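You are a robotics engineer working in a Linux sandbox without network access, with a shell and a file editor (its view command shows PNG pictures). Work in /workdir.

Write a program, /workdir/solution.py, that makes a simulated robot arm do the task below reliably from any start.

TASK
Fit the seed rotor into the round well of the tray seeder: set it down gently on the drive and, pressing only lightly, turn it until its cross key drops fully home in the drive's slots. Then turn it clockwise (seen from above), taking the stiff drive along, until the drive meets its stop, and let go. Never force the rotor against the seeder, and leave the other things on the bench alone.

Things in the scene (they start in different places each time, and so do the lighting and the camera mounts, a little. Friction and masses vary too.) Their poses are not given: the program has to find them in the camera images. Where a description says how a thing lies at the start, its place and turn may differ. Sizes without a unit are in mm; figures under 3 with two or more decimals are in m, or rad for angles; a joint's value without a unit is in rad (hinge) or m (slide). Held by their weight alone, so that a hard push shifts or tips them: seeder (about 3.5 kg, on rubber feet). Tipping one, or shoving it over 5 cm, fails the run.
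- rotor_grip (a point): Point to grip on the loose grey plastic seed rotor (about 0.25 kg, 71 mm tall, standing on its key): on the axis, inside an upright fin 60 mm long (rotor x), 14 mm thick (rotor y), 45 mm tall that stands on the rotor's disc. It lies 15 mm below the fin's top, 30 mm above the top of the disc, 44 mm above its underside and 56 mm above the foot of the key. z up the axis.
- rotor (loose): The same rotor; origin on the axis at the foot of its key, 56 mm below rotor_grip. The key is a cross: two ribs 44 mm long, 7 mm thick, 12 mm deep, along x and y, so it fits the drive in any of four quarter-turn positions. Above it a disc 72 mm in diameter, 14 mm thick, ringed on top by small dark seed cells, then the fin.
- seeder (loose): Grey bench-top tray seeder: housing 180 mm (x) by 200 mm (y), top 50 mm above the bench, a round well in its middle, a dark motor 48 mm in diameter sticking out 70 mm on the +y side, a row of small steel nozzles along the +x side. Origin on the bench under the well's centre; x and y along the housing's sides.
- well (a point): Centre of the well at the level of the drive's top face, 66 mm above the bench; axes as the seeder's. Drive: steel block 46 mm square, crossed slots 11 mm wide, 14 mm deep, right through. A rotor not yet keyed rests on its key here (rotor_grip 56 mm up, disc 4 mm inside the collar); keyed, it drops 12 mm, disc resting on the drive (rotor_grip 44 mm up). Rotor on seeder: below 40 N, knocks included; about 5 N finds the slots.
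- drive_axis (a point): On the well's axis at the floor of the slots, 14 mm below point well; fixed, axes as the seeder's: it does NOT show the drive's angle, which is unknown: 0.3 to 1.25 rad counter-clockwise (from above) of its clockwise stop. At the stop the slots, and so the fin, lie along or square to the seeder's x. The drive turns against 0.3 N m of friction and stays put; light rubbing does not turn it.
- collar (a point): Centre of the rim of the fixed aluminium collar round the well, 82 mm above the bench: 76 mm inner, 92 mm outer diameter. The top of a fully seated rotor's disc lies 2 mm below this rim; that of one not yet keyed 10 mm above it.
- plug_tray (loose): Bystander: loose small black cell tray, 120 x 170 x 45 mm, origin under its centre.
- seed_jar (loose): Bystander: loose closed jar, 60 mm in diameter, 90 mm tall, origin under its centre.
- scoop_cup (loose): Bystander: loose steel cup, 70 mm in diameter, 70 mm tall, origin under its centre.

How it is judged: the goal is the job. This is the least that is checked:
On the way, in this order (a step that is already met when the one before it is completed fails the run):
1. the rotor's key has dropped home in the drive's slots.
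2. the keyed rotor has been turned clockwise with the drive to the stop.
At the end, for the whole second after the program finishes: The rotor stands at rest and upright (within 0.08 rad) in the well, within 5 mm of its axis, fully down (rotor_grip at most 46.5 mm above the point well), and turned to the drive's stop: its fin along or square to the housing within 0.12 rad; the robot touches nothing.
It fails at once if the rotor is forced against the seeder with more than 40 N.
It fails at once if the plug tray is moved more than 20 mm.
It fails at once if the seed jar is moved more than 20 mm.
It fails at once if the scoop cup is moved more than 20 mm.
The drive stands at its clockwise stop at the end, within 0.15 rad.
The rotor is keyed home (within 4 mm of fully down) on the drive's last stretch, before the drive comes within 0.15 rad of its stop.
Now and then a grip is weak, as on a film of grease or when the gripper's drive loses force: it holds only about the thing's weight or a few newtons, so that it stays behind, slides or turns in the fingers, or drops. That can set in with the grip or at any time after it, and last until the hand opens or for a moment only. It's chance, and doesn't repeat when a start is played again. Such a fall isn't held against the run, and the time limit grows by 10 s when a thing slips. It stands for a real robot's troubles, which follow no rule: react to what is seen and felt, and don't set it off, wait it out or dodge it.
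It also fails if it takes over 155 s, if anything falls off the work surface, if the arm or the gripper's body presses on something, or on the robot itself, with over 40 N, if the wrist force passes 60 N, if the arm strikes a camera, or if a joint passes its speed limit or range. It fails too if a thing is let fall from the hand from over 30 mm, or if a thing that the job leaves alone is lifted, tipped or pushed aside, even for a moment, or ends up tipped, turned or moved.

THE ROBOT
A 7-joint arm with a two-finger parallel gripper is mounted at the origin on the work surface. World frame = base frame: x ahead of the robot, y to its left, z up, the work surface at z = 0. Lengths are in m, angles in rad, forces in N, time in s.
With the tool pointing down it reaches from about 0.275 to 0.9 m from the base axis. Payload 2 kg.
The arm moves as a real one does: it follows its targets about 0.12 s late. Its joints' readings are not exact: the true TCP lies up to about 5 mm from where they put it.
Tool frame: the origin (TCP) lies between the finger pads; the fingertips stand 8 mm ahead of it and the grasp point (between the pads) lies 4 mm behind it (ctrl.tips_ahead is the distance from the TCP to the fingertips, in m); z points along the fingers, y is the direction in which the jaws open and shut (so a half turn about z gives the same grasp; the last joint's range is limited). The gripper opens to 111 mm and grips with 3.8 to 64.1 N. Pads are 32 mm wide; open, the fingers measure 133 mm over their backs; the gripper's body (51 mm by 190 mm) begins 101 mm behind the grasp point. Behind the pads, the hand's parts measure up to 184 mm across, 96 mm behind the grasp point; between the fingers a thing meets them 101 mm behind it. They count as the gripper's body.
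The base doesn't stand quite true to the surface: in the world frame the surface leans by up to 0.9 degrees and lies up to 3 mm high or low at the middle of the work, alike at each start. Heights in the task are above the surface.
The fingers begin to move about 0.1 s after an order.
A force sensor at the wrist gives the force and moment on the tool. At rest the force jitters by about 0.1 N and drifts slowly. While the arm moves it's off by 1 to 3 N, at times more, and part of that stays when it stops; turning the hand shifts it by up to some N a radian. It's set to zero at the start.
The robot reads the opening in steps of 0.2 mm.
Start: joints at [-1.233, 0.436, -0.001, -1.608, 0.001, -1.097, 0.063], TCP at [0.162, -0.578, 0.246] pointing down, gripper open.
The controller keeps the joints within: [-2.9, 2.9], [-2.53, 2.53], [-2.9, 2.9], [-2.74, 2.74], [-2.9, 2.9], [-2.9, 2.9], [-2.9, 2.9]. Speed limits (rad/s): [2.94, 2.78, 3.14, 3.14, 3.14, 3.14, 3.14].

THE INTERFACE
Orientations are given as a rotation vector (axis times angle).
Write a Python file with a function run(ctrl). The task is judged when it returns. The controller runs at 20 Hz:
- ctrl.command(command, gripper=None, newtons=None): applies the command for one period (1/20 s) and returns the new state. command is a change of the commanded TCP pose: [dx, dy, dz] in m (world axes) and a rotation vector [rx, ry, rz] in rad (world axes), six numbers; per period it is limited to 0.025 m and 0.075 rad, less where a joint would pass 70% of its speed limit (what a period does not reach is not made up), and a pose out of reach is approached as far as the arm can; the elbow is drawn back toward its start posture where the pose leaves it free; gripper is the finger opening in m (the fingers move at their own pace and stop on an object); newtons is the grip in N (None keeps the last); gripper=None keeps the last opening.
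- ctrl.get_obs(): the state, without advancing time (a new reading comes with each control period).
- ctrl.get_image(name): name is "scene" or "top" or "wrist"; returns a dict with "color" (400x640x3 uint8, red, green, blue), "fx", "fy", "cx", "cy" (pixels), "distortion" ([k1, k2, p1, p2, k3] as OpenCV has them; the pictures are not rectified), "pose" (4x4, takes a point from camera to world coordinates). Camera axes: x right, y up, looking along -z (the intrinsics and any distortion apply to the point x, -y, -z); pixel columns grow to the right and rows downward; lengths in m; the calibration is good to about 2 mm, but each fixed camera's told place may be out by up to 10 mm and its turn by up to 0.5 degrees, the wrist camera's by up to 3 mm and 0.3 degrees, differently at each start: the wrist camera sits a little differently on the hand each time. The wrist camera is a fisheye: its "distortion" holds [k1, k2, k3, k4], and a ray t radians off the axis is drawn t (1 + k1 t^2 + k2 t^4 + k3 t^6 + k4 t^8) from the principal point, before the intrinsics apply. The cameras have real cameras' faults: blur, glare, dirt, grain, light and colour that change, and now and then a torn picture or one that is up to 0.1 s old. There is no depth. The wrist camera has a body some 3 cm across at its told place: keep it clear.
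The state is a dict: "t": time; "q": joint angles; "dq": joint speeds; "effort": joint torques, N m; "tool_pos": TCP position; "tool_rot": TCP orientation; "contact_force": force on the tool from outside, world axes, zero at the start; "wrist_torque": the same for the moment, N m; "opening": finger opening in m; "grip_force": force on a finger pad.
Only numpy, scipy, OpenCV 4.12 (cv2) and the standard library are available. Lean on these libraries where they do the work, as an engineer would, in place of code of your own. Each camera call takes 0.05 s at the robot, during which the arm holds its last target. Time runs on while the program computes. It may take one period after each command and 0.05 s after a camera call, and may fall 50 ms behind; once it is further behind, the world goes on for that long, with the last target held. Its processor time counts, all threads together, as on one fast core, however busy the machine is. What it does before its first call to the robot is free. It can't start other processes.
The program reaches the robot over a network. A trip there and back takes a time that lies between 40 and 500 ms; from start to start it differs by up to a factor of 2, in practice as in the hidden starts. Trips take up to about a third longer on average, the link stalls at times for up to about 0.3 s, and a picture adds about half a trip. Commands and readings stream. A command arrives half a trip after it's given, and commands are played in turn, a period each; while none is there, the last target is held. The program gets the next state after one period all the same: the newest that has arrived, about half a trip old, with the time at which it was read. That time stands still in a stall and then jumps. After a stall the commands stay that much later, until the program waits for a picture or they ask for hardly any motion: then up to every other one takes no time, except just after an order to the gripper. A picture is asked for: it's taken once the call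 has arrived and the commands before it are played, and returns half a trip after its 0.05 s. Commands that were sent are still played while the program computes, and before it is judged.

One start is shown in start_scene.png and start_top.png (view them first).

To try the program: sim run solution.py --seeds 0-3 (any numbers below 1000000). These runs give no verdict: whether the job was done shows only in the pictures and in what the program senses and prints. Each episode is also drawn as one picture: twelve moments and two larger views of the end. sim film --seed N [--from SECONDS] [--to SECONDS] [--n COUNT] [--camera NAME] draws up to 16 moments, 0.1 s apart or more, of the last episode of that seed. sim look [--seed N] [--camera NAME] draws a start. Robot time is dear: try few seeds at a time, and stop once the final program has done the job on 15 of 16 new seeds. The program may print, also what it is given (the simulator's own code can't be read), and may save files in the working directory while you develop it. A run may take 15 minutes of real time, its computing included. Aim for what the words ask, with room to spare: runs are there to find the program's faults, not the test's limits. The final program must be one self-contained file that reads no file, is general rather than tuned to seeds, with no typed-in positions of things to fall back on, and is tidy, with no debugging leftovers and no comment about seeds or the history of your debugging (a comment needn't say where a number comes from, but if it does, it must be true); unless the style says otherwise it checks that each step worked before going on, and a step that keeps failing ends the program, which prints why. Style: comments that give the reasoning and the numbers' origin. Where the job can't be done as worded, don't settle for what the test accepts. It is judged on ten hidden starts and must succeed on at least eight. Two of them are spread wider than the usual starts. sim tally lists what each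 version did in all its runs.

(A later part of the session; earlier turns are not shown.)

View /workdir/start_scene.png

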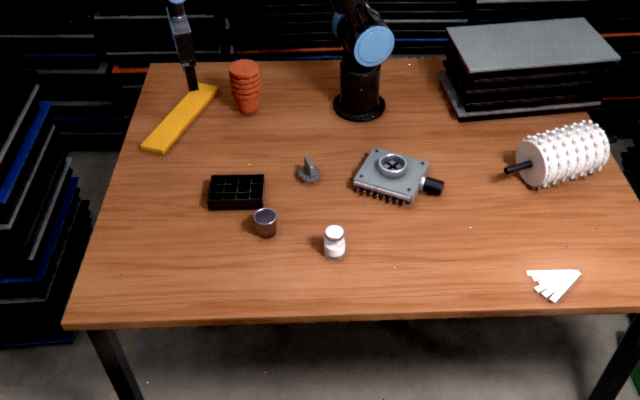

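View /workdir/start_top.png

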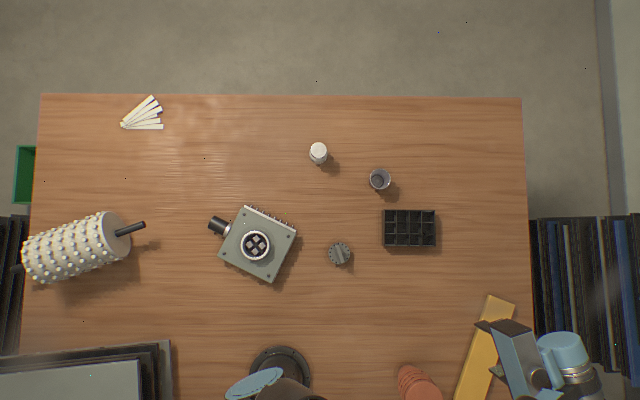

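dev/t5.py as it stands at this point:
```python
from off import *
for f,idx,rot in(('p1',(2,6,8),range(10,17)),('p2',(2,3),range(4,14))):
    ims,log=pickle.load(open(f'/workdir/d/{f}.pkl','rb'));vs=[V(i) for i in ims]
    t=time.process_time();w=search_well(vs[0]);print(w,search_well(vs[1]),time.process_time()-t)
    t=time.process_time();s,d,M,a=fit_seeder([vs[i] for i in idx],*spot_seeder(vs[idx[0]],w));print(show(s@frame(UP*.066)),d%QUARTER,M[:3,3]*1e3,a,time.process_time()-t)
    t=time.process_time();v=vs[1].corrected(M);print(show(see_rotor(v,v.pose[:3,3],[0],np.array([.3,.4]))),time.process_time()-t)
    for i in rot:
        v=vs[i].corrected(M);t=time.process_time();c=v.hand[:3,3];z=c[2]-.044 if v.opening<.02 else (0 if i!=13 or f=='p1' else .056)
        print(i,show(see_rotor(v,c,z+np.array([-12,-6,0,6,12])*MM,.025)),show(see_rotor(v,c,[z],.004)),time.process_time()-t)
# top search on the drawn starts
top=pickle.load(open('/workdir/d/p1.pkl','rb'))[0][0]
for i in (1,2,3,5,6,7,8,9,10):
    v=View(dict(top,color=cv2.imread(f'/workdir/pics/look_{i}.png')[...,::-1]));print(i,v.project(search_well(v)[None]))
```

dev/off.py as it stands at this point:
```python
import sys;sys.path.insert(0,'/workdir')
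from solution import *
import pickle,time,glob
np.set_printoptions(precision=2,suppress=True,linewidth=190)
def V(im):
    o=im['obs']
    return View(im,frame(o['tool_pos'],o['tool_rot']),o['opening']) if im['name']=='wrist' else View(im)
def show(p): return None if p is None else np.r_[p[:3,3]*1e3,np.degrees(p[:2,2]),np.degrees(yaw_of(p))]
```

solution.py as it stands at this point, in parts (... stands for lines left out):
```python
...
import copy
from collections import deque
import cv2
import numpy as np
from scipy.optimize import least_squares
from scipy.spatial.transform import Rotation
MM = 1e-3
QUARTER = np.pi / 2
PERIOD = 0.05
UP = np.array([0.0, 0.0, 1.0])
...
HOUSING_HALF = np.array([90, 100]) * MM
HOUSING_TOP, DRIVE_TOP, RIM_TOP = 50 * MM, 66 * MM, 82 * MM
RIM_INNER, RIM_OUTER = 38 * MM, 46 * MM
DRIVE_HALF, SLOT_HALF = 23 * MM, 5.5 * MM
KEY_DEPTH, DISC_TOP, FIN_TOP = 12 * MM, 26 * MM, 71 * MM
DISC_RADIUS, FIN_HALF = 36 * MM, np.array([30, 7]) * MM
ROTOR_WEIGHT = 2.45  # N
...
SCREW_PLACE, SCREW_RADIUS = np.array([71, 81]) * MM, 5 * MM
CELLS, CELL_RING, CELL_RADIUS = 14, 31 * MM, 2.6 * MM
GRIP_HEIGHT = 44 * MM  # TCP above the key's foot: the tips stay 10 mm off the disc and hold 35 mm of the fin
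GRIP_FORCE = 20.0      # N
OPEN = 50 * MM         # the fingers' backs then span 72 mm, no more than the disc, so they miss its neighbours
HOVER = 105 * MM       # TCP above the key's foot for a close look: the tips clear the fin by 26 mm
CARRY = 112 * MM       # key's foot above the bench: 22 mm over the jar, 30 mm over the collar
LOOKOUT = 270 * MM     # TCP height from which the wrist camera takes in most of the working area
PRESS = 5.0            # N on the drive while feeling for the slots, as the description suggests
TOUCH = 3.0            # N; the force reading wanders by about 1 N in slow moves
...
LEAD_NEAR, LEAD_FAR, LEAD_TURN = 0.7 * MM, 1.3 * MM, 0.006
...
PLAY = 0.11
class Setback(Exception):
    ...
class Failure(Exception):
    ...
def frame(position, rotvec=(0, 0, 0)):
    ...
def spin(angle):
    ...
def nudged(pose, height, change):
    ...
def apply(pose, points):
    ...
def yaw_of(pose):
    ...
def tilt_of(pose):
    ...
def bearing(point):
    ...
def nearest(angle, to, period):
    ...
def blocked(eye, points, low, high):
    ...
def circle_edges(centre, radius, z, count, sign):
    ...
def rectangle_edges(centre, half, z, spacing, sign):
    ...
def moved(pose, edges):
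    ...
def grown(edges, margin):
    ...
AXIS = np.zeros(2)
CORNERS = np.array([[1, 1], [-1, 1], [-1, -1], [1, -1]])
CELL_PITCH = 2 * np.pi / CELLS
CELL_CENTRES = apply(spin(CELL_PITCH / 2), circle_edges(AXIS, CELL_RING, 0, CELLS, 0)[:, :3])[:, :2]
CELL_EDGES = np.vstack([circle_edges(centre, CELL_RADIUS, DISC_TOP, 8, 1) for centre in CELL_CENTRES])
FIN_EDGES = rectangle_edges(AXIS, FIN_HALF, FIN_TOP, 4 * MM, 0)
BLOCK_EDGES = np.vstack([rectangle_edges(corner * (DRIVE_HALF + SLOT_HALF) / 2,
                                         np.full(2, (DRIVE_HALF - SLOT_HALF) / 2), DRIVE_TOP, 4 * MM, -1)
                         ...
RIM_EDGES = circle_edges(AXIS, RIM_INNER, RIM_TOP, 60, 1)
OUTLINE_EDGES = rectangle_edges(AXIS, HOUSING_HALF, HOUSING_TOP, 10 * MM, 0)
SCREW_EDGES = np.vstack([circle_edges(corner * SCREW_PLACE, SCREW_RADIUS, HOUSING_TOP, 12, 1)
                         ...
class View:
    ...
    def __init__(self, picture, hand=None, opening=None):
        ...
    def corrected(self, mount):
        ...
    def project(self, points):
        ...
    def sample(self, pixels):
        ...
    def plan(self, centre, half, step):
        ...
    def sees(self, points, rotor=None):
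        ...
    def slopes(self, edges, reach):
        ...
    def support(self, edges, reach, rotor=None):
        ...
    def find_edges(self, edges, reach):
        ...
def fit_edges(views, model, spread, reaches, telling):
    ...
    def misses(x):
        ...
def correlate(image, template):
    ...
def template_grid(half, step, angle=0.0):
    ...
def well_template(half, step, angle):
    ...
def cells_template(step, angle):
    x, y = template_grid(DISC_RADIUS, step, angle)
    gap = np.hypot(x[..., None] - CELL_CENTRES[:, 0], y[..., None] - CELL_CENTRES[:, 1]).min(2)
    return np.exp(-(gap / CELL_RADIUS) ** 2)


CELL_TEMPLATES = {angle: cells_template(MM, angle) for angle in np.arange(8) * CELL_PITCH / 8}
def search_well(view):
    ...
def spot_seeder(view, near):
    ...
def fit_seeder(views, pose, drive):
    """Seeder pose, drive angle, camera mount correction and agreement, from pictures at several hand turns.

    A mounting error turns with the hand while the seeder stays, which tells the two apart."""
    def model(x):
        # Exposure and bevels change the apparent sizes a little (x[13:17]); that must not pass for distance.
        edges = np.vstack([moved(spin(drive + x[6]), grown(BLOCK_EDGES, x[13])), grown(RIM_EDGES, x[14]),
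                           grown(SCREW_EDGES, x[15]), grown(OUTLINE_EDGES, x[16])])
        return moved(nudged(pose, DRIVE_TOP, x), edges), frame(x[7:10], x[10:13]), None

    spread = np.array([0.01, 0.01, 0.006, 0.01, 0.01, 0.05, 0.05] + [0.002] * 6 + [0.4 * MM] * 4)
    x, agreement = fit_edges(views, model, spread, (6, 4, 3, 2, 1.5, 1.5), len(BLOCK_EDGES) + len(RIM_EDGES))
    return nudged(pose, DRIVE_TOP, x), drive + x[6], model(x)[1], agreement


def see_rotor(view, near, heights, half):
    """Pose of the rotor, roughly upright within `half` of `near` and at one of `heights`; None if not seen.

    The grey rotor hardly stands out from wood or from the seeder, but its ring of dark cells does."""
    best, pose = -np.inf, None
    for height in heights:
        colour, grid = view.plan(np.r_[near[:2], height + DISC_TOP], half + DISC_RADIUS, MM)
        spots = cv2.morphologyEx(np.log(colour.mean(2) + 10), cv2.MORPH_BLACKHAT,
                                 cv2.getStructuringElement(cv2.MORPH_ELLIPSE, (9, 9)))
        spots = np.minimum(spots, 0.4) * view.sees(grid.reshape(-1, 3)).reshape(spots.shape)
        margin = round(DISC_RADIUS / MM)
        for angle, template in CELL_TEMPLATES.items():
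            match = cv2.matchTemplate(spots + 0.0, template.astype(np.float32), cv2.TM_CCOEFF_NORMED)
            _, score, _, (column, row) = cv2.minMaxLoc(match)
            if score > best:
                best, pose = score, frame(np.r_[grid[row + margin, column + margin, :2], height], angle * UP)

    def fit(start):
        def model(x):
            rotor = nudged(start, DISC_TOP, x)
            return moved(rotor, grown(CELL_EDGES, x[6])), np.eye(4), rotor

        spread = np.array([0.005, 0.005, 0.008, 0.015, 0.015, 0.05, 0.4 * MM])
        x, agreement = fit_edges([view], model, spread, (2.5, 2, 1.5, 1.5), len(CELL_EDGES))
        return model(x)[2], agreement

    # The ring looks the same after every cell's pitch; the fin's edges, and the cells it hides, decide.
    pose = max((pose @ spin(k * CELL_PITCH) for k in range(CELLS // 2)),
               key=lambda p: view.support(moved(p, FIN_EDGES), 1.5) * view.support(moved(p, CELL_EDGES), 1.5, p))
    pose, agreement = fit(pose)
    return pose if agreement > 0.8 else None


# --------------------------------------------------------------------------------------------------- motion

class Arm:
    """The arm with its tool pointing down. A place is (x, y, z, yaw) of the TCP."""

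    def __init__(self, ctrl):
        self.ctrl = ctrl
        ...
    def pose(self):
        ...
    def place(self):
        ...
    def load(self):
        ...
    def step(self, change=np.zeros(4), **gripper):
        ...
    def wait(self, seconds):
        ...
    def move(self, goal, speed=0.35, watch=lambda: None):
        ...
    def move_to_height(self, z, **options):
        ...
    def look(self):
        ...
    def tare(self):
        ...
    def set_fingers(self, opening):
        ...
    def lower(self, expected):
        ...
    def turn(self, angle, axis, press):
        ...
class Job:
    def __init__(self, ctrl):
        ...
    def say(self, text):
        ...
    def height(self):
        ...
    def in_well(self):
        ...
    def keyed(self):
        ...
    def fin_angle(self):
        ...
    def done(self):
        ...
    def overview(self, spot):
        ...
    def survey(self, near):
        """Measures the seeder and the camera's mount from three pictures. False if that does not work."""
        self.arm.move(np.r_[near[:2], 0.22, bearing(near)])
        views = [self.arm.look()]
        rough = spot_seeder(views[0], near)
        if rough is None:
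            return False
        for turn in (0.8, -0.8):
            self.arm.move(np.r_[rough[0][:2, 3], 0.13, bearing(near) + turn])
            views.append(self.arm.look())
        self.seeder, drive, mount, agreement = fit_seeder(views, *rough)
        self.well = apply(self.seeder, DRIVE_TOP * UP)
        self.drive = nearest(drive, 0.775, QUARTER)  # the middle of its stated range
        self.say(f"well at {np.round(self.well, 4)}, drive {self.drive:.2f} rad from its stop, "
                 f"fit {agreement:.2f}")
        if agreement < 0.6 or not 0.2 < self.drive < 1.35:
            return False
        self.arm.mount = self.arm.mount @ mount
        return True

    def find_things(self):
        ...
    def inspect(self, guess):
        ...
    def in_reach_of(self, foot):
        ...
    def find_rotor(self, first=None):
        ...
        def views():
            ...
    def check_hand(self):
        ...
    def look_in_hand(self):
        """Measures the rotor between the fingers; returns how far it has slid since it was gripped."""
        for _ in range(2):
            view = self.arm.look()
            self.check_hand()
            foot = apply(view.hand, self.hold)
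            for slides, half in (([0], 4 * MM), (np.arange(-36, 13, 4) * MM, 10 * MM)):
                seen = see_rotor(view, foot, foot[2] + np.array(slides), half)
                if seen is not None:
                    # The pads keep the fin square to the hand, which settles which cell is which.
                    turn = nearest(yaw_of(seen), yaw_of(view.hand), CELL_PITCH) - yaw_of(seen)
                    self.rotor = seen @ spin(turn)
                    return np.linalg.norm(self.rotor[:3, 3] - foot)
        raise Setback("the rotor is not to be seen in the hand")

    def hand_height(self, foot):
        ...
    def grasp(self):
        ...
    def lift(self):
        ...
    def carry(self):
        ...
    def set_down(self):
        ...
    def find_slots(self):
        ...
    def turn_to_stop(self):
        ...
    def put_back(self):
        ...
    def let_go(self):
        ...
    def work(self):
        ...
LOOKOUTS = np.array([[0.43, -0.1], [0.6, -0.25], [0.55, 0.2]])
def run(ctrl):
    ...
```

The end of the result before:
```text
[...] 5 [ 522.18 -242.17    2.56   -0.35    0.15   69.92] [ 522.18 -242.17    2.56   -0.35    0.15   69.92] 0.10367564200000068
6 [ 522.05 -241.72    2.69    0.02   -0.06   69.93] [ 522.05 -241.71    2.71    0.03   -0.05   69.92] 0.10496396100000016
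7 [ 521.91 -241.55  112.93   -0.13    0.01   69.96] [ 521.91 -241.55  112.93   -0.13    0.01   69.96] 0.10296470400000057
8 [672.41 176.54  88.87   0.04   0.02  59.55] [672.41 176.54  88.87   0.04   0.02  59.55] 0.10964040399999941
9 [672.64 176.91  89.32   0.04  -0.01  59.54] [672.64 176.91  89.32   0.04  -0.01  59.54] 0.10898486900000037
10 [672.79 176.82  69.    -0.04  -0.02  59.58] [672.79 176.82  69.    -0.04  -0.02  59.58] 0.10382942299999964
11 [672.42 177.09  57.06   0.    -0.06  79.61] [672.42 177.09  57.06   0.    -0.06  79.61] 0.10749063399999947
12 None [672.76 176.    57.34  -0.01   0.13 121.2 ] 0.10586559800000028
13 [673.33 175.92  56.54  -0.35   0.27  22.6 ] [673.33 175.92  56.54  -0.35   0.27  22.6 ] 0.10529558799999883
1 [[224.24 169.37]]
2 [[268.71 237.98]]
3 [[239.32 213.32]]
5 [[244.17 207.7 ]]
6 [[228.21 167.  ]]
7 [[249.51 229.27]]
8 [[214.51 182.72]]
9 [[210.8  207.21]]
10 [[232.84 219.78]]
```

```bash
cd /workdir; python3 - <<'E'
s=open('solution.py').read()
a=s.index("def see_rotor"); b=s.index("# --------------------------------------------------------------------------------------------------- motion")
s=s[:a]+'''def dark_spots(colour):
    """Response to dark round spots of a seed cell's size in a plan at 1 mm; lines and edges give none."""
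    level = cv2.GaussianBlur(np.log(colour.mean(2) + 10), (0, 0), 1.7)
    xx, xy, yy = (cv2.Sobel(level, cv2.CV_32F, dx, 2 - dx) / 4 for dx in (2, 1, 0))
    # The Hessian's smaller eigenvalue, capped so that no single strong spot outweighs the ring.
    return np.clip((xx + yy) / 2 - np.hypot((xx - yy) / 2, xy), 0, 0.03)


def fit_rotor(view, start):
    """Rotor pose and agreement, from the outlines of its seed cells."""
    def model(x):
        rotor = nudged(start, DISC_TOP, x)
        return moved(rotor, grown(CELL_EDGES, x[6])), np.eye(4), rotor

    spread = np.array([0.005, 0.005, 0.008, 0.015, 0.015, 0.05, 0.4 * MM])
    x, agreement = fit_edges([view], model, spread, (2.5, 2, 1.5, 1.5), len(CELL_EDGES))
    return model(x)[2], agreement


def see_rotor(view, near, heights, half, yaw=None):
    """Pose of the rotor, roughly upright within `half` of `near` and at one of `heights`; None if not seen.

    The grey rotor hardly stands out from wood or from the seeder, but its ring of dark cells does.
    `yaw` is the fin's direction, if that is roughly known."""
    margin, matches = round(DISC_RADIUS / MM), []
    for height in heights:
        colour, grid = view.plan(np.r_[near[:2], height + DISC_TOP], half + DISC_RADIUS, MM)
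        coarse = grid[::3, ::3]
        clear = view.sees(coarse.reshape(-1, 3)).reshape(coarse.shape[:2]).astype(np.float32)
        spots = dark_spots(colour) * cv2.resize(clear, grid.shape[1::-1])
        for angle, template in CELL_TEMPLATES.items():
            _, score, _, (column, row) = cv2.minMaxLoc(cv2.matchTemplate(spots, template, cv2.TM_CCORR))
            matches.append((score, frame(np.r_[grid[row + margin, column + margin, :2], height], angle * UP)))
    for _, pose in sorted(matches, key=lambda match: -match[0])[:4]:
        # The ring looks the same after each cell's pitch; the fin's edges, and the cells it hides, decide.
        if yaw is None:
            pose = max((pose @ spin(k * CELL_PITCH) for k in range(CELLS // 2)), key=lambda p: (
                view.support(moved(p, FIN_EDGES), 1.5) * view.support(moved(p, CELL_EDGES), 1.5, p)))
        else:
            pose = pose @ spin(nearest(yaw_of(pose), yaw, CELL_PITCH) - yaw_of(pose))
        pose, agreement = fit_rotor(view, pose)
        if agreement > 0.8:
            return pose
    return None


'''+s[b:]
s=s.replace("""    return np.exp(-(gap / CELL_RADIUS) ** 2)
""","""    # Less their surroundings, so that an evenly speckled surface scores nothing.
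    cells, around = np.exp(-(gap / CELL_RADIUS) ** 2), np.exp(-(gap / (3 * CELL_RADIUS)) ** 2)
    return (cells / cells.sum() - around / around.sum()).astype(np.float32)
""")
s=s.replace("""                seen = see_rotor(view, foot, foot[2] + np.array(slides), half)
                if seen is not None:
                    # The pads keep the fin square to the hand, which settles which cell is which.
                    turn = nearest(yaw_of(seen), yaw_of(view.hand), CELL_PITCH) - yaw_of(seen)
                    self.rotor = seen @ spin(turn)
""","""                seen = see_rotor(view, foot, foot[2] + np.array(slides), half, yaw_of(view.hand))
                if seen is not None:
                    self.rotor = seen
""")
s=s.replace("""grown(SCREW_EDGES, x[15]), grown(OUTLINE_EDGES, x[16])])""","""moved(frame(x[17:20]), np.vstack([grown(SCREW_EDGES, x[15]), grown(OUTLINE_EDGES, x[16])]))])""")
s=s.replace("[0.4 * MM] * 4)","[0.4 * MM] * 4 + [0.003] * 3)").replace("0.006, 0.01, 0.01, 0.05, 0.05]","0.006, 0.006, 0.006, 0.05, 0.05]")
s=s.replace("""        self.arm.move(np.r_[near[:2], 0.22, bearing(near)])
""","""        # The first is from higher up and 0.13 m back: its parallax against the second gives the height.
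        yaw = bearing(near) + 0.8
        self.arm.move(np.r_[near[:2] - 0.13 * np.array([np.cos(yaw), np.sin(yaw)]), 0.18, yaw])
""").replace("""        for turn in (0.8, -0.8):
            self.arm.move(np.r_[rough[0][:2, 3], 0.13, bearing(near) + turn])""","""        for turn in (0.0, -1.6):
            self.arm.move(np.r_[rough[0][:2, 3], 0.13, yaw + turn])""")
open('solution.py','w').write(s)
E
cd dev; python3 t5.py | head -24; cd ..; cat solution.py dev/rec.py > dev/recsol.py; sim run dev/recsol.py --seeds 2-4
```

```text
[0.62 0.13 0.07] [0.62 0.13 0.07] 0.736012645
[617.17 126.26  67.68  -1.02   0.37 151.46] 0.48044413391600393 [-1.61 -1.58 -0.24] 0.9838709677419355 0.35618833400000005
[543.9  -91.21   1.66   0.    -0.04  18.58] 0.5159029929999996
10 [543.67 -89.56   2.05   0.11   0.3   18.64] [543.68 -89.55   2.08   0.12   0.27  18.63] 0.11971372999999996
11 [543.9  -89.39   2.41  -0.15   0.35  18.67] [543.92 -89.39   2.44  -0.17   0.35  18.67] 0.11216638000000012
12 [543.68 -89.38   2.12   0.04   0.35  18.7 ] [543.69 -89.38   2.14   0.05   0.35  18.69] 0.11137919899999993
13 [543.82 -89.21   2.58   0.02   0.22  18.64] [543.82 -89.2    2.6    0.03   0.21  18.63] 0.11210017900000002
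14 [543.79 -89.16   2.36   0.01   0.05  18.64] [543.81 -89.16   2.41  -0.     0.06  18.65] 0.12800288800000015
15 [543.87 -89.31   2.9   -0.12   0.17  18.57] [543.87 -89.29   2.93  -0.12   0.15  18.57] 0.11794712000000018
16 [543.88 -89.34   2.84  -0.19   0.23  18.59] [543.89 -89.34   2.86  -0.21   0.24  18.6 ] 0.10453932600000027
[0.66 0.19 0.07] [0.68 0.18 0.07] 0.7512993699999995
[671.75 175.37  66.63  -0.43   0.16  24.87] 0.9543024509561383 [ 1.47 -1.   -0.19] 0.9596774193548387 0.34239809700000023
[ 522.1  -243.89    3.07   -0.1     0.04   69.78] 0.5763653600000005
4 [ 522.66 -243.1     2.54   -0.37    0.13   70.03] [ 522.66 -243.1     2.54   -0.37    0.13   70.03] 0.12214769499999978
5 [ 522.24 -242.16    2.54   -0.38    0.27   69.95] [ 522.24 -242.16    2.54   -0.38    0.27   69.95] 0.0973477349999996
6 [ 522.09 -241.63    2.75    0.03   -0.04   69.93] [ 522.09 -241.63    2.75    0.03   -0.04   69.93] 0.08901521800000012
7 [ 521.94 -241.47  112.98   -0.11    0.03   69.96] [ 521.94 -241.47  112.98   -0.11    0.03   69.96] 0.11099535899999946
8 [672.48 176.6   88.9    0.01   0.06  59.58] [672.48 176.6   88.9    0.01   0.06  59.58] 0.1301990169999998
9 [672.7  176.99  89.37   0.03   0.    59.55] [672.7  176.99  89.37   0.03   0.    59.55] 0.13095880499999968
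10 [672.86 176.9   69.1   -0.04   0.01  59.6 ] [672.86 176.9   69.1   -0.04   0.01  59.6 ] 0.0994029620000001
11 [672.44 177.19  57.13   0.01  -0.06  79.61] [672.44 177.19  57.13   0.01  -0.06  79.61] 0.08101147200000014
12 [672.86 176.03  57.43   0.01   0.11 121.2 ] [672.86 176.03  57.43   0.01   0.11 121.2 ] 0.07887106400000032
13 [673.34 175.95  56.52  -0.32   0.26  22.6 ] [673.37 175.95  56.61  -0.32   0.27  22.6 ] 0.07963574199999979
1 [[224.24 169.37]]
seed 2: ran (57.35 s, 0.74 s of it while the program computed)
  peaks (forces smoothed over 0.04 s; joint_speed as a share of its limit): {'wrist_N': 14.57, 'joint_speed': 0.38}
  printed:
      12.4 s  well at [0.4364 0.0222 0.0646], drive 0.68 rad from its stop, fit 0.96
      15.7 s  rotor at [ 0.5421 -0.2007  0.0017]
      32.9 s  set down 1.2 mm above the drive with 10.2 N
      44.3 s  key 10.6 mm down after 0.24 rad, with 7.6 N
      51.6 s  stop felt 0.108 rad past square, 0.41 N m
      55.7 s  done: key 11.6 mm down, fin -0.002 rad from square, tilt 0.008 rad
    d/r_15357479.pkl
seed 3: ran (59.0 s, 0.77 s of it while the program computed)
  peaks (forces smoothed over 0.04 s; joint_speed as a share of its limit): {'wrist_N': 11.71, 'joint_speed': 0.46}
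  printed:
      13.3 s  well at [0.4951 0.1491 0.0663], drive 1.16 rad from its stop, fit 0.96
      17.2 s  rotor at [ 0.5516 -0.1767  0.0032]
      34.0 s  set down 1.4 mm above the drive with 4.9 N
      45.2 s  key 10.2 mm down after 0.24 rad, with 9.5 N
      53.0 s  stop felt 0.109 rad past square, 0.44 N m
      57.4 s  done: key 11.3 mm down, fin +0.000 rad from square, tilt 0.009 rad
    d/r_15357352.pkl
seed 4: ran (51.44 s, 0.4 s of it while the program computed)
  peaks (forces smoothed over 0.04 s; joint_speed as a share of its limit): {'wrist_N': 12.48, 'joint_speed': 0.34}
  printed:
      11.8 s  well at [0.5399 0.1247 0.0636], drive 0.67 rad from its stop, fit 0.98
      15.1 s  rotor at [ 5.082e-01 -8.110e-02 -5.000e-04]
      29.9 s  set down 1.9 mm above the drive with 8.7 N
      39.9 s  key 10.3 mm down after 0.24 rad, with 10.7 N
      46.1 s  stop felt 0.109 rad past square, 0.42 N m
      49.9 s  done: key 10.8 mm down, fin +0.001 rad from square, tilt 0.004 rad
    d/r_15357687.pkl
seed 2 drawn, picture: /workdir/pics/film_6_2.png
seed 3 drawn, picture: /workdir/pics/film_6_3.png
seed 4 drawn, picture: /workdir/pics/film_6_4.png
3 run
```

View /workdir/pics/film_6_3.png

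```bash
cd /workdir/dev; cat > ph.py <<'E'
from off import *
import itertools
for f in sys.argv[1:]:
    ims,log,J=pickle.load(open(f if '/' in f else f'/workdir/d/r_{f}.pkl','rb'));print(f,show(J['seeder']),J['mount'][:3,3]*1e3)
    for k,g in itertools.groupby(log,lambda l:l[2][:2]):
        g=list(g);W=np.array([np.r_[l[1]['contact_force'],l[1]['wrist_torque'][2]]-l[3] for l in g])
        print('%-32s %5.1f-%5.1f'%('/'.join(k),g[0][1]['t'],g[-1][1]['t']),'Fxy %.1f Fz %.1f..%.1f tz %.2f..%.2f'%(np.hypot(*W.T[:2]).max(),W[:,2].min(),W[:,2].max(),W[:,3].min(),W[:,3].max()),'open %.1f-%.1f grip %.1f'%(min(l[1]['opening'] for l in g)*1e3,max(l[1]['opening'] for l in g)*1e3,min(l[1]['grip_force'] for l in g)),g[-1][0]*1e3)
E
python3 ph.py 15357479 15357352
cat > cal.py <<'E'
from off import *
# rotor pose in every picture relative to the well; stereo calibration of the model's details
for f in sorted(glob.glob('/workdir/d/r_*.pkl')):
    ims,log,J=pickle.load(open(f,'rb'));vs=[V(i) for i in ims];print(f[-12:],len(vs),show(J['seeder']))
    s,d=J['seeder'],J['drive']
    def model(x):
        sc=np.vstack([circle_edges(c*(SCREW_PLACE+x[15:17]),SCREW_RADIUS+x[17],HOUSING_TOP+x[18],12,1) for c in CORNERS])
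        e=np.vstack([moved(spin(d+x[6]),grown(BLOCK_EDGES,x[13])),moved(frame(UP*x[19]),grown(RIM_EDGES,x[14])),sc])
        return moved(nudged(s,DRIVE_TOP,x),e),J['mount']@frame(x[7:10],x[10:13]),None
    x,a=fit_edges(vs[2:5],model,np.array([.01,.01,.006,.02,.02,.05,.05]+[.002]*6+[.001]*2+[.002]*5),(3,2,1.5,1.5),124)
    print('  well',x[:3]*1e3,'tilt',show(nudged(s,DRIVE_TOP,x))[3:5],'grow',x[13:15]*1e3,'screw',x[15:19]*1e3,'rimz',x[19:]*1e3)
    for v in vs[5:]:
        v=v.corrected(J['mount']);c=v.hand[:3,3]
        if np.linalg.norm(c[:2]-J['well'][:2])>.02: continue
        p=see_rotor(v,c,[c[2]-(.044 if v.opening<.02 else .105)],.01,yaw_of(v.hand))
        if p is not None: print('     rel',(p[:3,3]-J['well'])@spin(yaw_of(v.hand))[:3,:3]*1e3,show(p)[3:],'hold',apply(np.linalg.inv(v.hand),p[:3,3])*1e3)
E
python3 cal.py
```

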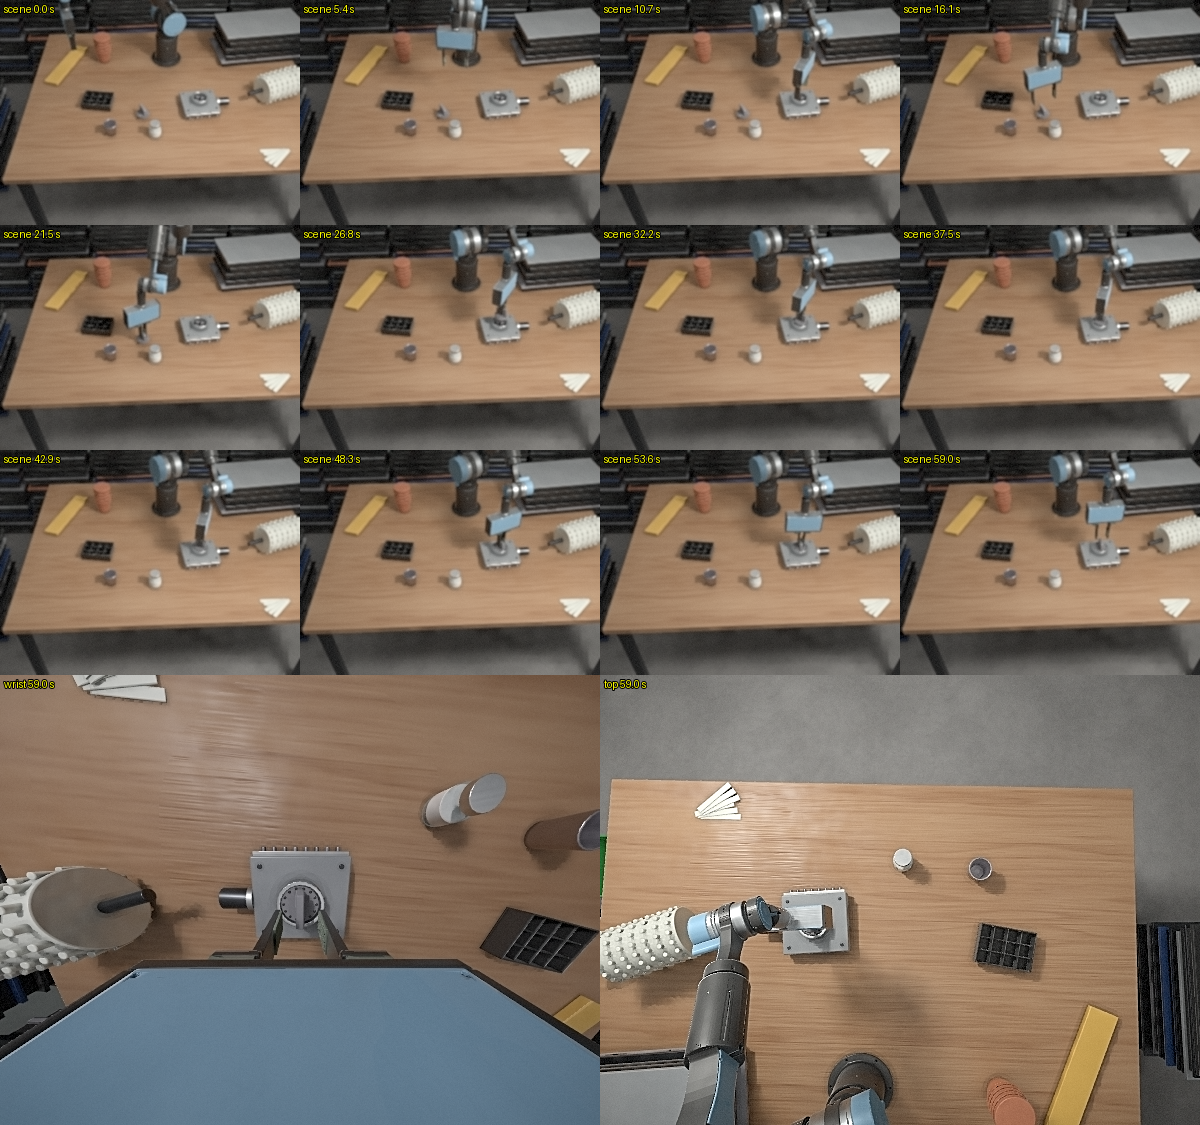

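```text
15357479 [436.7   22.07  -1.36  -0.29   0.12 156.7 ] [-1.17 -0.75 -0.19]
find_things/overview               0.6-  3.4 Fxy 2.1 Fz -1.2..1.3 tz -0.01..0.01 open 111.2-111.2 grip 0.0 [ 430.  -100.   270.  -228.5]
find_things/<genexpr>              4.5- 11.5 Fxy 1.7 Fz -0.5..1.5 tz -0.01..0.01 open 111.2-111.2 grip 0.0 [ 438.     18.5   130.   -737.58]
find_things/find_rotor            12.8- 14.9 Fxy 1.4 Fz -0.4..0.9 tz -0.01..0.01 open 111.2-111.2 grip 0.0 [ 543.6  -200.91  109.15 -657.04]
grasp/tare                        15.8- 15.9 Fxy 0.6 Fz 0.3..0.4 tz -0.00..0.00 open 111.2-111.2 grip 0.0 [ 543.6  -200.91  109.15 -657.04]
grasp                             16.0- 16.0 Fxy 0.2 Fz -0.2..-0.2 tz 0.00..0.00 open 111.2-111.2 grip 0.0 [ 543.7  -201.39  109.58 -657.17]
grasp/move                        16.0- 16.2 Fxy 0.3 Fz -0.2..0.1 tz -0.01..0.00 open 111.2-111.2 grip 0.0 [ 541.79 -200.68  109.58 -654.7 ]
grasp/set_fingers                 16.3- 17.2 Fxy 0.7 Fz -0.7..0.1 tz -0.01..0.01 open 49.9-111.2 grip 0.0 [ 541.79 -200.68  109.58 -654.7 ]
grasp/move                        17.2- 18.0 Fxy 0.8 Fz -0.7..0.5 tz -0.01..0.01 open 49.9-49.9 grip 0.0 [ 541.79 -200.68   45.7  -654.7 ]
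grasp/wait                        18.0- 18.2 Fxy 1.2 Fz -0.1..1.0 tz -0.00..0.00 open 49.9-49.9 grip 0.0 [ 541.79 -200.68   45.7  -654.7 ]
grasp/set_fingers                 18.3- 19.4 Fxy 1.0 Fz -1.7..0.4 tz -0.01..0.01 open 13.9-49.9 grip 0.0 [ 541.79 -200.68   45.7  -654.7 ]
lift/move_to_height               19.5- 19.7 Fxy 0.3 Fz 2.9..3.2 tz -0.01..0.00 open 13.9-13.9 grip 20.0 [ 541.79 -200.68   57.7  -654.7 ]
lift/look_in_hand                 19.7- 20.0 Fxy 0.5 Fz 3.2..3.5 tz -0.01..0.00 open 13.9-13.9 grip 20.0 [ 541.79 -200.68   57.7  -654.7 ]
carry/move_to_height              20.9- 21.5 Fxy 0.8 Fz -1.6..-0.4 tz -0.01..0.01 open 13.9-13.9 grip 20.0 [ 541.79 -200.68  154.64 -654.7 ]
carry/move                        21.6- 22.6 Fxy 2.3 Fz -2.4..1.3 tz -0.01..0.01 open 13.9-13.9 grip 20.0 [436.36  22.21 154.64  18.96]
set_down/look_in_hand             22.7- 23.1 Fxy 1.8 Fz -0.9..0.3 tz -0.01..0.01 open 13.9-13.9 grip 20.0 [436.36  22.21 154.64  18.96]
set_down/tare                     24.0- 24.1 Fxy 0.6 Fz -0.1..0.2 tz -0.01..0.00 open 13.9-13.9 grip 20.0 [436.36  22.21 154.64  18.96]
set_down/move                     24.1- 24.3 Fxy 0.2 Fz -0.1..0.1 tz -0.01..0.01 open 13.9-13.9 grip 20.0 [436.8   23.53 154.36  18.85]
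set_down/move_to_height           24.4- 25.4 Fxy 0.7 Fz -1.0..0.2 tz -0.01..0.01 open 13.9-13.9 grip 20.0 [436.8   23.53 116.47  18.85]
set_down/lower                    25.4- 31.7 Fxy 0.7 Fz -1.2..4.8 tz -0.01..0.01 open 13.9-13.9 grip 20.0 [436.8   23.53 108.9   18.85]
set_down/look_in_hand             31.8- 32.1 Fxy 1.9 Fz 8.4..10.8 tz -0.02..-0.00 open 13.9-13.9 grip 20.0 [436.8   23.53 108.9   18.85]
find_slots/turn                   33.0- 34.5 Fxy 3.1 Fz 8.7..16.7 tz -0.08..-0.00 open 13.9-13.9 grip 20.0 [436.48  23.6  109.23 258.8 ]
find_slots/wait                   34.6- 35.4 Fxy 1.9 Fz -0.8..8.3 tz -0.06..0.02 open 13.9-13.9 grip 20.0 [436.48  23.6  109.23 258.8 ]
find_slots/lower                  35.4- 43.1 Fxy 1.3 Fz -0.9..8.7 tz -0.01..0.01 open 13.9-13.9 grip 20.0 [436.48  23.6   97.08 258.8 ]
find_slots/look_in_hand           43.2- 43.5 Fxy 1.4 Fz 7.5..8.8 tz -0.02..-0.01 open 13.9-13.9 grip 20.0 [436.48  23.6   97.08 258.8 ]
turn_to_stop/turn                 44.4- 52.1 Fxy 5.6 Fz -0.1..16.8 tz -0.03..0.54 open 13.9-13.9 grip 20.0 [ 437.26   22.96   98.   -417.14]
turn_to_stop/wait                 52.2- 52.6 Fxy 5.2 Fz -1.5..1.7 tz 0.07..0.54 open 13.9-13.9 grip 20.0 [ 437.26   22.96   98.   -417.14]
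let_go/set_fingers                52.6- 53.6 Fxy 2.3 Fz -1.0..2.3 tz -0.01..0.05 open 13.9-49.9 grip 0.0 [ 437.26   22.96   98.   -417.14]
let_go/move_to_height             53.7- 54.3 Fxy 0.5 Fz 1.9..2.2 tz -0.01..-0.00 open 49.9-49.9 grip 0.0 [ 437.26   22.96  159.   -417.14]
let_go/inspect                    54.3- 54.9 Fxy 1.6 Fz 0.7..3.2 tz -0.01..0.01 open 49.9-49.9 grip 0.0 [ 437.26   22.96  159.04 -417.14]
15357352 [495.71 149.22   0.33  -0.49  -0.12   4.72] [-0.9   1.5   0.52]
find_things/overview               0.7-  3.5 Fxy 2.0 Fz -1.7..1.4 tz -0.01..0.01 open 111.2-111.2 grip 0.0 [ 430.  -100.   270.  -228.5]
find_things/<genexpr>              4.7- 12.2 Fxy 1.5 Fz -1.2..0.7 tz -0.02..0.01 open 111.2-111.2 grip 0.0 [ 497.5   148.5   130.   -509.01]
find_things/find_rotor            13.7- 16.2 Fxy 3.5 Fz -1.4..1.0 tz -0.03..0.02 open 111.2-111.2 grip 0.0 [ 552.89 -176.69  109.31  417.14]
grasp/tare                        17.3- 17.4 Fxy 0.4 Fz -0.5..-0.3 tz 0.00..0.01 open 111.2-111.2 grip 0.0 [ 552.89 -176.69  109.31  417.14]
grasp                             17.4- 17.4 Fxy 0.0 Fz 0.2..0.2 tz 0.00..0.00 open 111.2-111.2 grip 0.0 [ 552.92 -177.05  109.63  417.29]
grasp/move                        17.5- 17.8 Fxy 0.6 Fz -0.0..0.1 tz -0.01..0.00 open 111.2-111.2 grip 0.0 [ 551.21 -176.66  109.63  417.04]
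grasp/set_fingers                 17.8- 18.6 Fxy 0.6 Fz -0.3..0.4 tz -0.01..0.01 open 49.9-111.2 grip 0.0 [ 551.21 -176.66  109.63  417.04]
grasp/move                        18.7- 19.4 Fxy 0.6 Fz -0.5..0.5 tz -0.01..0.01 open 49.9-49.9 grip 0.0 [ 551.21 -176.66   47.2   417.04]
grasp/wait                        19.5- 19.8 Fxy 1.2 Fz 0.1..0.9 tz -0.01..-0.00 open 49.9-49.9 grip 0.0 [ 551.21 -176.66   47.2   417.04]
grasp/set_fingers                 19.8- 21.0 Fxy 1.1 Fz -3.3..1.5 tz -0.02..0.00 open 13.9-49.9 grip 0.0 [ 551.21 -176.66   47.2   417.04]
lift/move_to_height               21.0- 21.2 Fxy 0.3 Fz -1.2..-0.9 tz -0.01..-0.00 open 13.9-13.9 grip 19.9 [ 551.21 -176.66   59.2   417.04]
lift/look_in_hand                 21.2- 21.6 Fxy 0.5 Fz -1.0..-0.8 tz -0.01..0.00 open 13.9-13.9 grip 19.9 [ 551.21 -176.66   59.2   417.04]
carry/move_to_height              22.6- 23.2 Fxy 0.8 Fz -1.6..-0.6 tz -0.01..0.01 open 13.9-13.9 grip 19.9 [ 551.21 -176.66  156.33  417.04]
carry/move                        23.2- 24.7 Fxy 4.8 Fz -2.9..0.8 tz -0.01..0.01 open 13.9-13.9 grip 19.8 [495.14 149.08 156.33 989.92]
set_down/look_in_hand             24.8- 25.1 Fxy 3.3 Fz -1.8..-0.0 tz -0.01..0.00 open 13.9-13.9 grip 19.9 [495.14 149.08 156.33 989.92]
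set_down/tare                     26.1- 26.3 Fxy 0.4 Fz -1.1..-0.9 tz -0.01..-0.00 open 13.9-13.9 grip 19.9 [495.14 149.08 156.33 989.92]
set_down/move                     26.3- 26.6 Fxy 0.3 Fz -0.1..0.1 tz -0.00..0.01 open 13.9-13.9 grip 19.9 [494.36 149.8  156.28 989.69]
set_down/move_to_height           26.6- 27.6 Fxy 0.5 Fz -0.3..0.5 tz -0.00..0.01 open 13.9-13.9 grip 19.9 [494.36 149.8  117.57 989.69]
set_down/lower                    27.7- 32.8 Fxy 0.9 Fz -0.4..3.9 tz -0.01..0.02 open 13.9-13.9 grip 19.9 [494.36 149.8  110.5  989.69]
set_down/look_in_hand             32.8- 33.2 Fxy 0.7 Fz 3.1..4.9 tz -0.01..-0.00 open 13.9-13.9 grip 19.9 [494.36 149.8  110.5  989.69]
find_slots/turn                   34.1- 35.7 Fxy 2.4 Fz 10.1..15.0 tz -0.04..-0.01 open 13.9-13.9 grip 19.9 [ 494.21  149.6   110.82 1227.81]
find_slots/wait                   35.7- 36.5 Fxy 1.4 Fz 0.2..10.0 tz -0.03..0.02 open 13.9-13.9 grip 20.0 [ 494.21  149.6   110.82 1227.81]
find_slots/lower                  36.5- 44.0 Fxy 1.0 Fz -0.0..7.0 tz -0.01..0.01 open 13.9-13.9 grip 20.0 [ 494.21  149.6    98.88 1227.81]
find_slots/look_in_hand           44.0- 44.4 Fxy 1.7 Fz 6.7..10.3 tz -0.01..0.00 open 13.9-13.9 grip 20.0 [ 494.21  149.6    98.88 1227.81]
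turn_to_stop/turn                 45.3- 53.6 Fxy 7.3 Fz -0.6..13.7 tz -0.01..0.48 open 13.9-13.9 grip 20.0 [495.23 149.62 100.11  70.28]
turn_to_stop/wait                 53.7- 54.0 Fxy 5.6 Fz -2.0..-0.1 tz 0.10..0.54 open 13.9-13.9 grip 20.0 [495.23 149.62 100.11  70.28]
let_go/set_fingers                54.1- 55.1 Fxy 3.8 Fz 0.0..4.0 tz -0.01..0.09 open 13.9-49.9 grip 0.0 [495.23 149.62 100.11  70.28]
let_go/move_to_height             55.3- 55.8 Fxy 0.3 Fz 3.7..4.0 tz -0.01..0.01 open 49.9-49.9 grip 0.0 [495.23 149.62 161.11  70.28]
let_go/inspect                    55.9- 56.5 Fxy 0.6 Fz 2.3..5.2 tz -0.01..0.01 open 49.9-49.9 grip 0.0 [495.23 149.62 161.11  70.28]
15357352.pkl 11 [495.71 149.22   0.33  -0.49  -0.12   4.72]
  well [-0.12 -0.03  0.15] tilt [-0.76  0.16] grow [-0.27  0.67] screw [-0.72 -0.64  0.3   1.59] rimz [-0.51]
     rel [-0.32 -1.23 46.69] [-0.2  -0.07 57.25] hold [-0.14  1.07 43.27]
     rel [1.17 0.94 1.4 ] [-0.24 -0.12 57.39] hold [ 0.73  0.07 43.28]
     rel [  1.19   0.91 -10.22] [-0.17 -0.1  71.05] hold [ 0.68  0.06 43.25]
     rel [  1.38   0.96 -11.28] [-0.51 -0.14  4.71] hold [  1.4   -0.39 105.71]
15357479.pkl 11 [436.7   22.07  -1.36  -0.29   0.12 156.7 ]
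  well [ 0.1  -0.02 -0.1 ] tilt [-0.7   0.56] grow [-0.36  0.61] screw [-0.7  -0.52  0.22  2.  ] rimz [-0.32]
     rel [-0.5  -1.36 45.87] [-0.19 -0.14  1.62] hold [-0.45  1.24 43.86]
     rel [0.4  1.43 1.18] [-0.26 -0.26  1.65] hold [-0.23 -0.01 43.66]
     rel [  0.4    1.39 -10.6 ] [-0.25 -0.2  15.44] hold [-0.22  0.1  43.67]
     rel [  1.14   1.53 -11.47] [ -0.48   0.03 -23.45] hold [  0.82  -0.54 105.65]
15357687.pkl 11 [540.34 124.42  -2.4   -0.38   0.27 155.94]
  well [0.01 0.03 0.44] tilt [-1.19  0.06] grow [-0.19  0.33] screw [-0.52 -0.53  0.25  0.56] rimz [-0.45]
     rel [-0.32  0.33 45.9 ] [-0.17 -0.21  0.73] hold [-0.13 -0.32 43.76]
     rel [0.36 0.09 1.87] [-0.19 -0.2   0.64] hold [-0.11 -0.27 43.76]
     rel [  0.23   0.02 -10.26] [-0.1  -0.25 14.47] hold [-0.1  -0.22 44.01]
     rel [  0.08  -0.24 -10.72] [ -0.26   0.08 -24.01] hold [ -0.25  -0.17 105.19]
```

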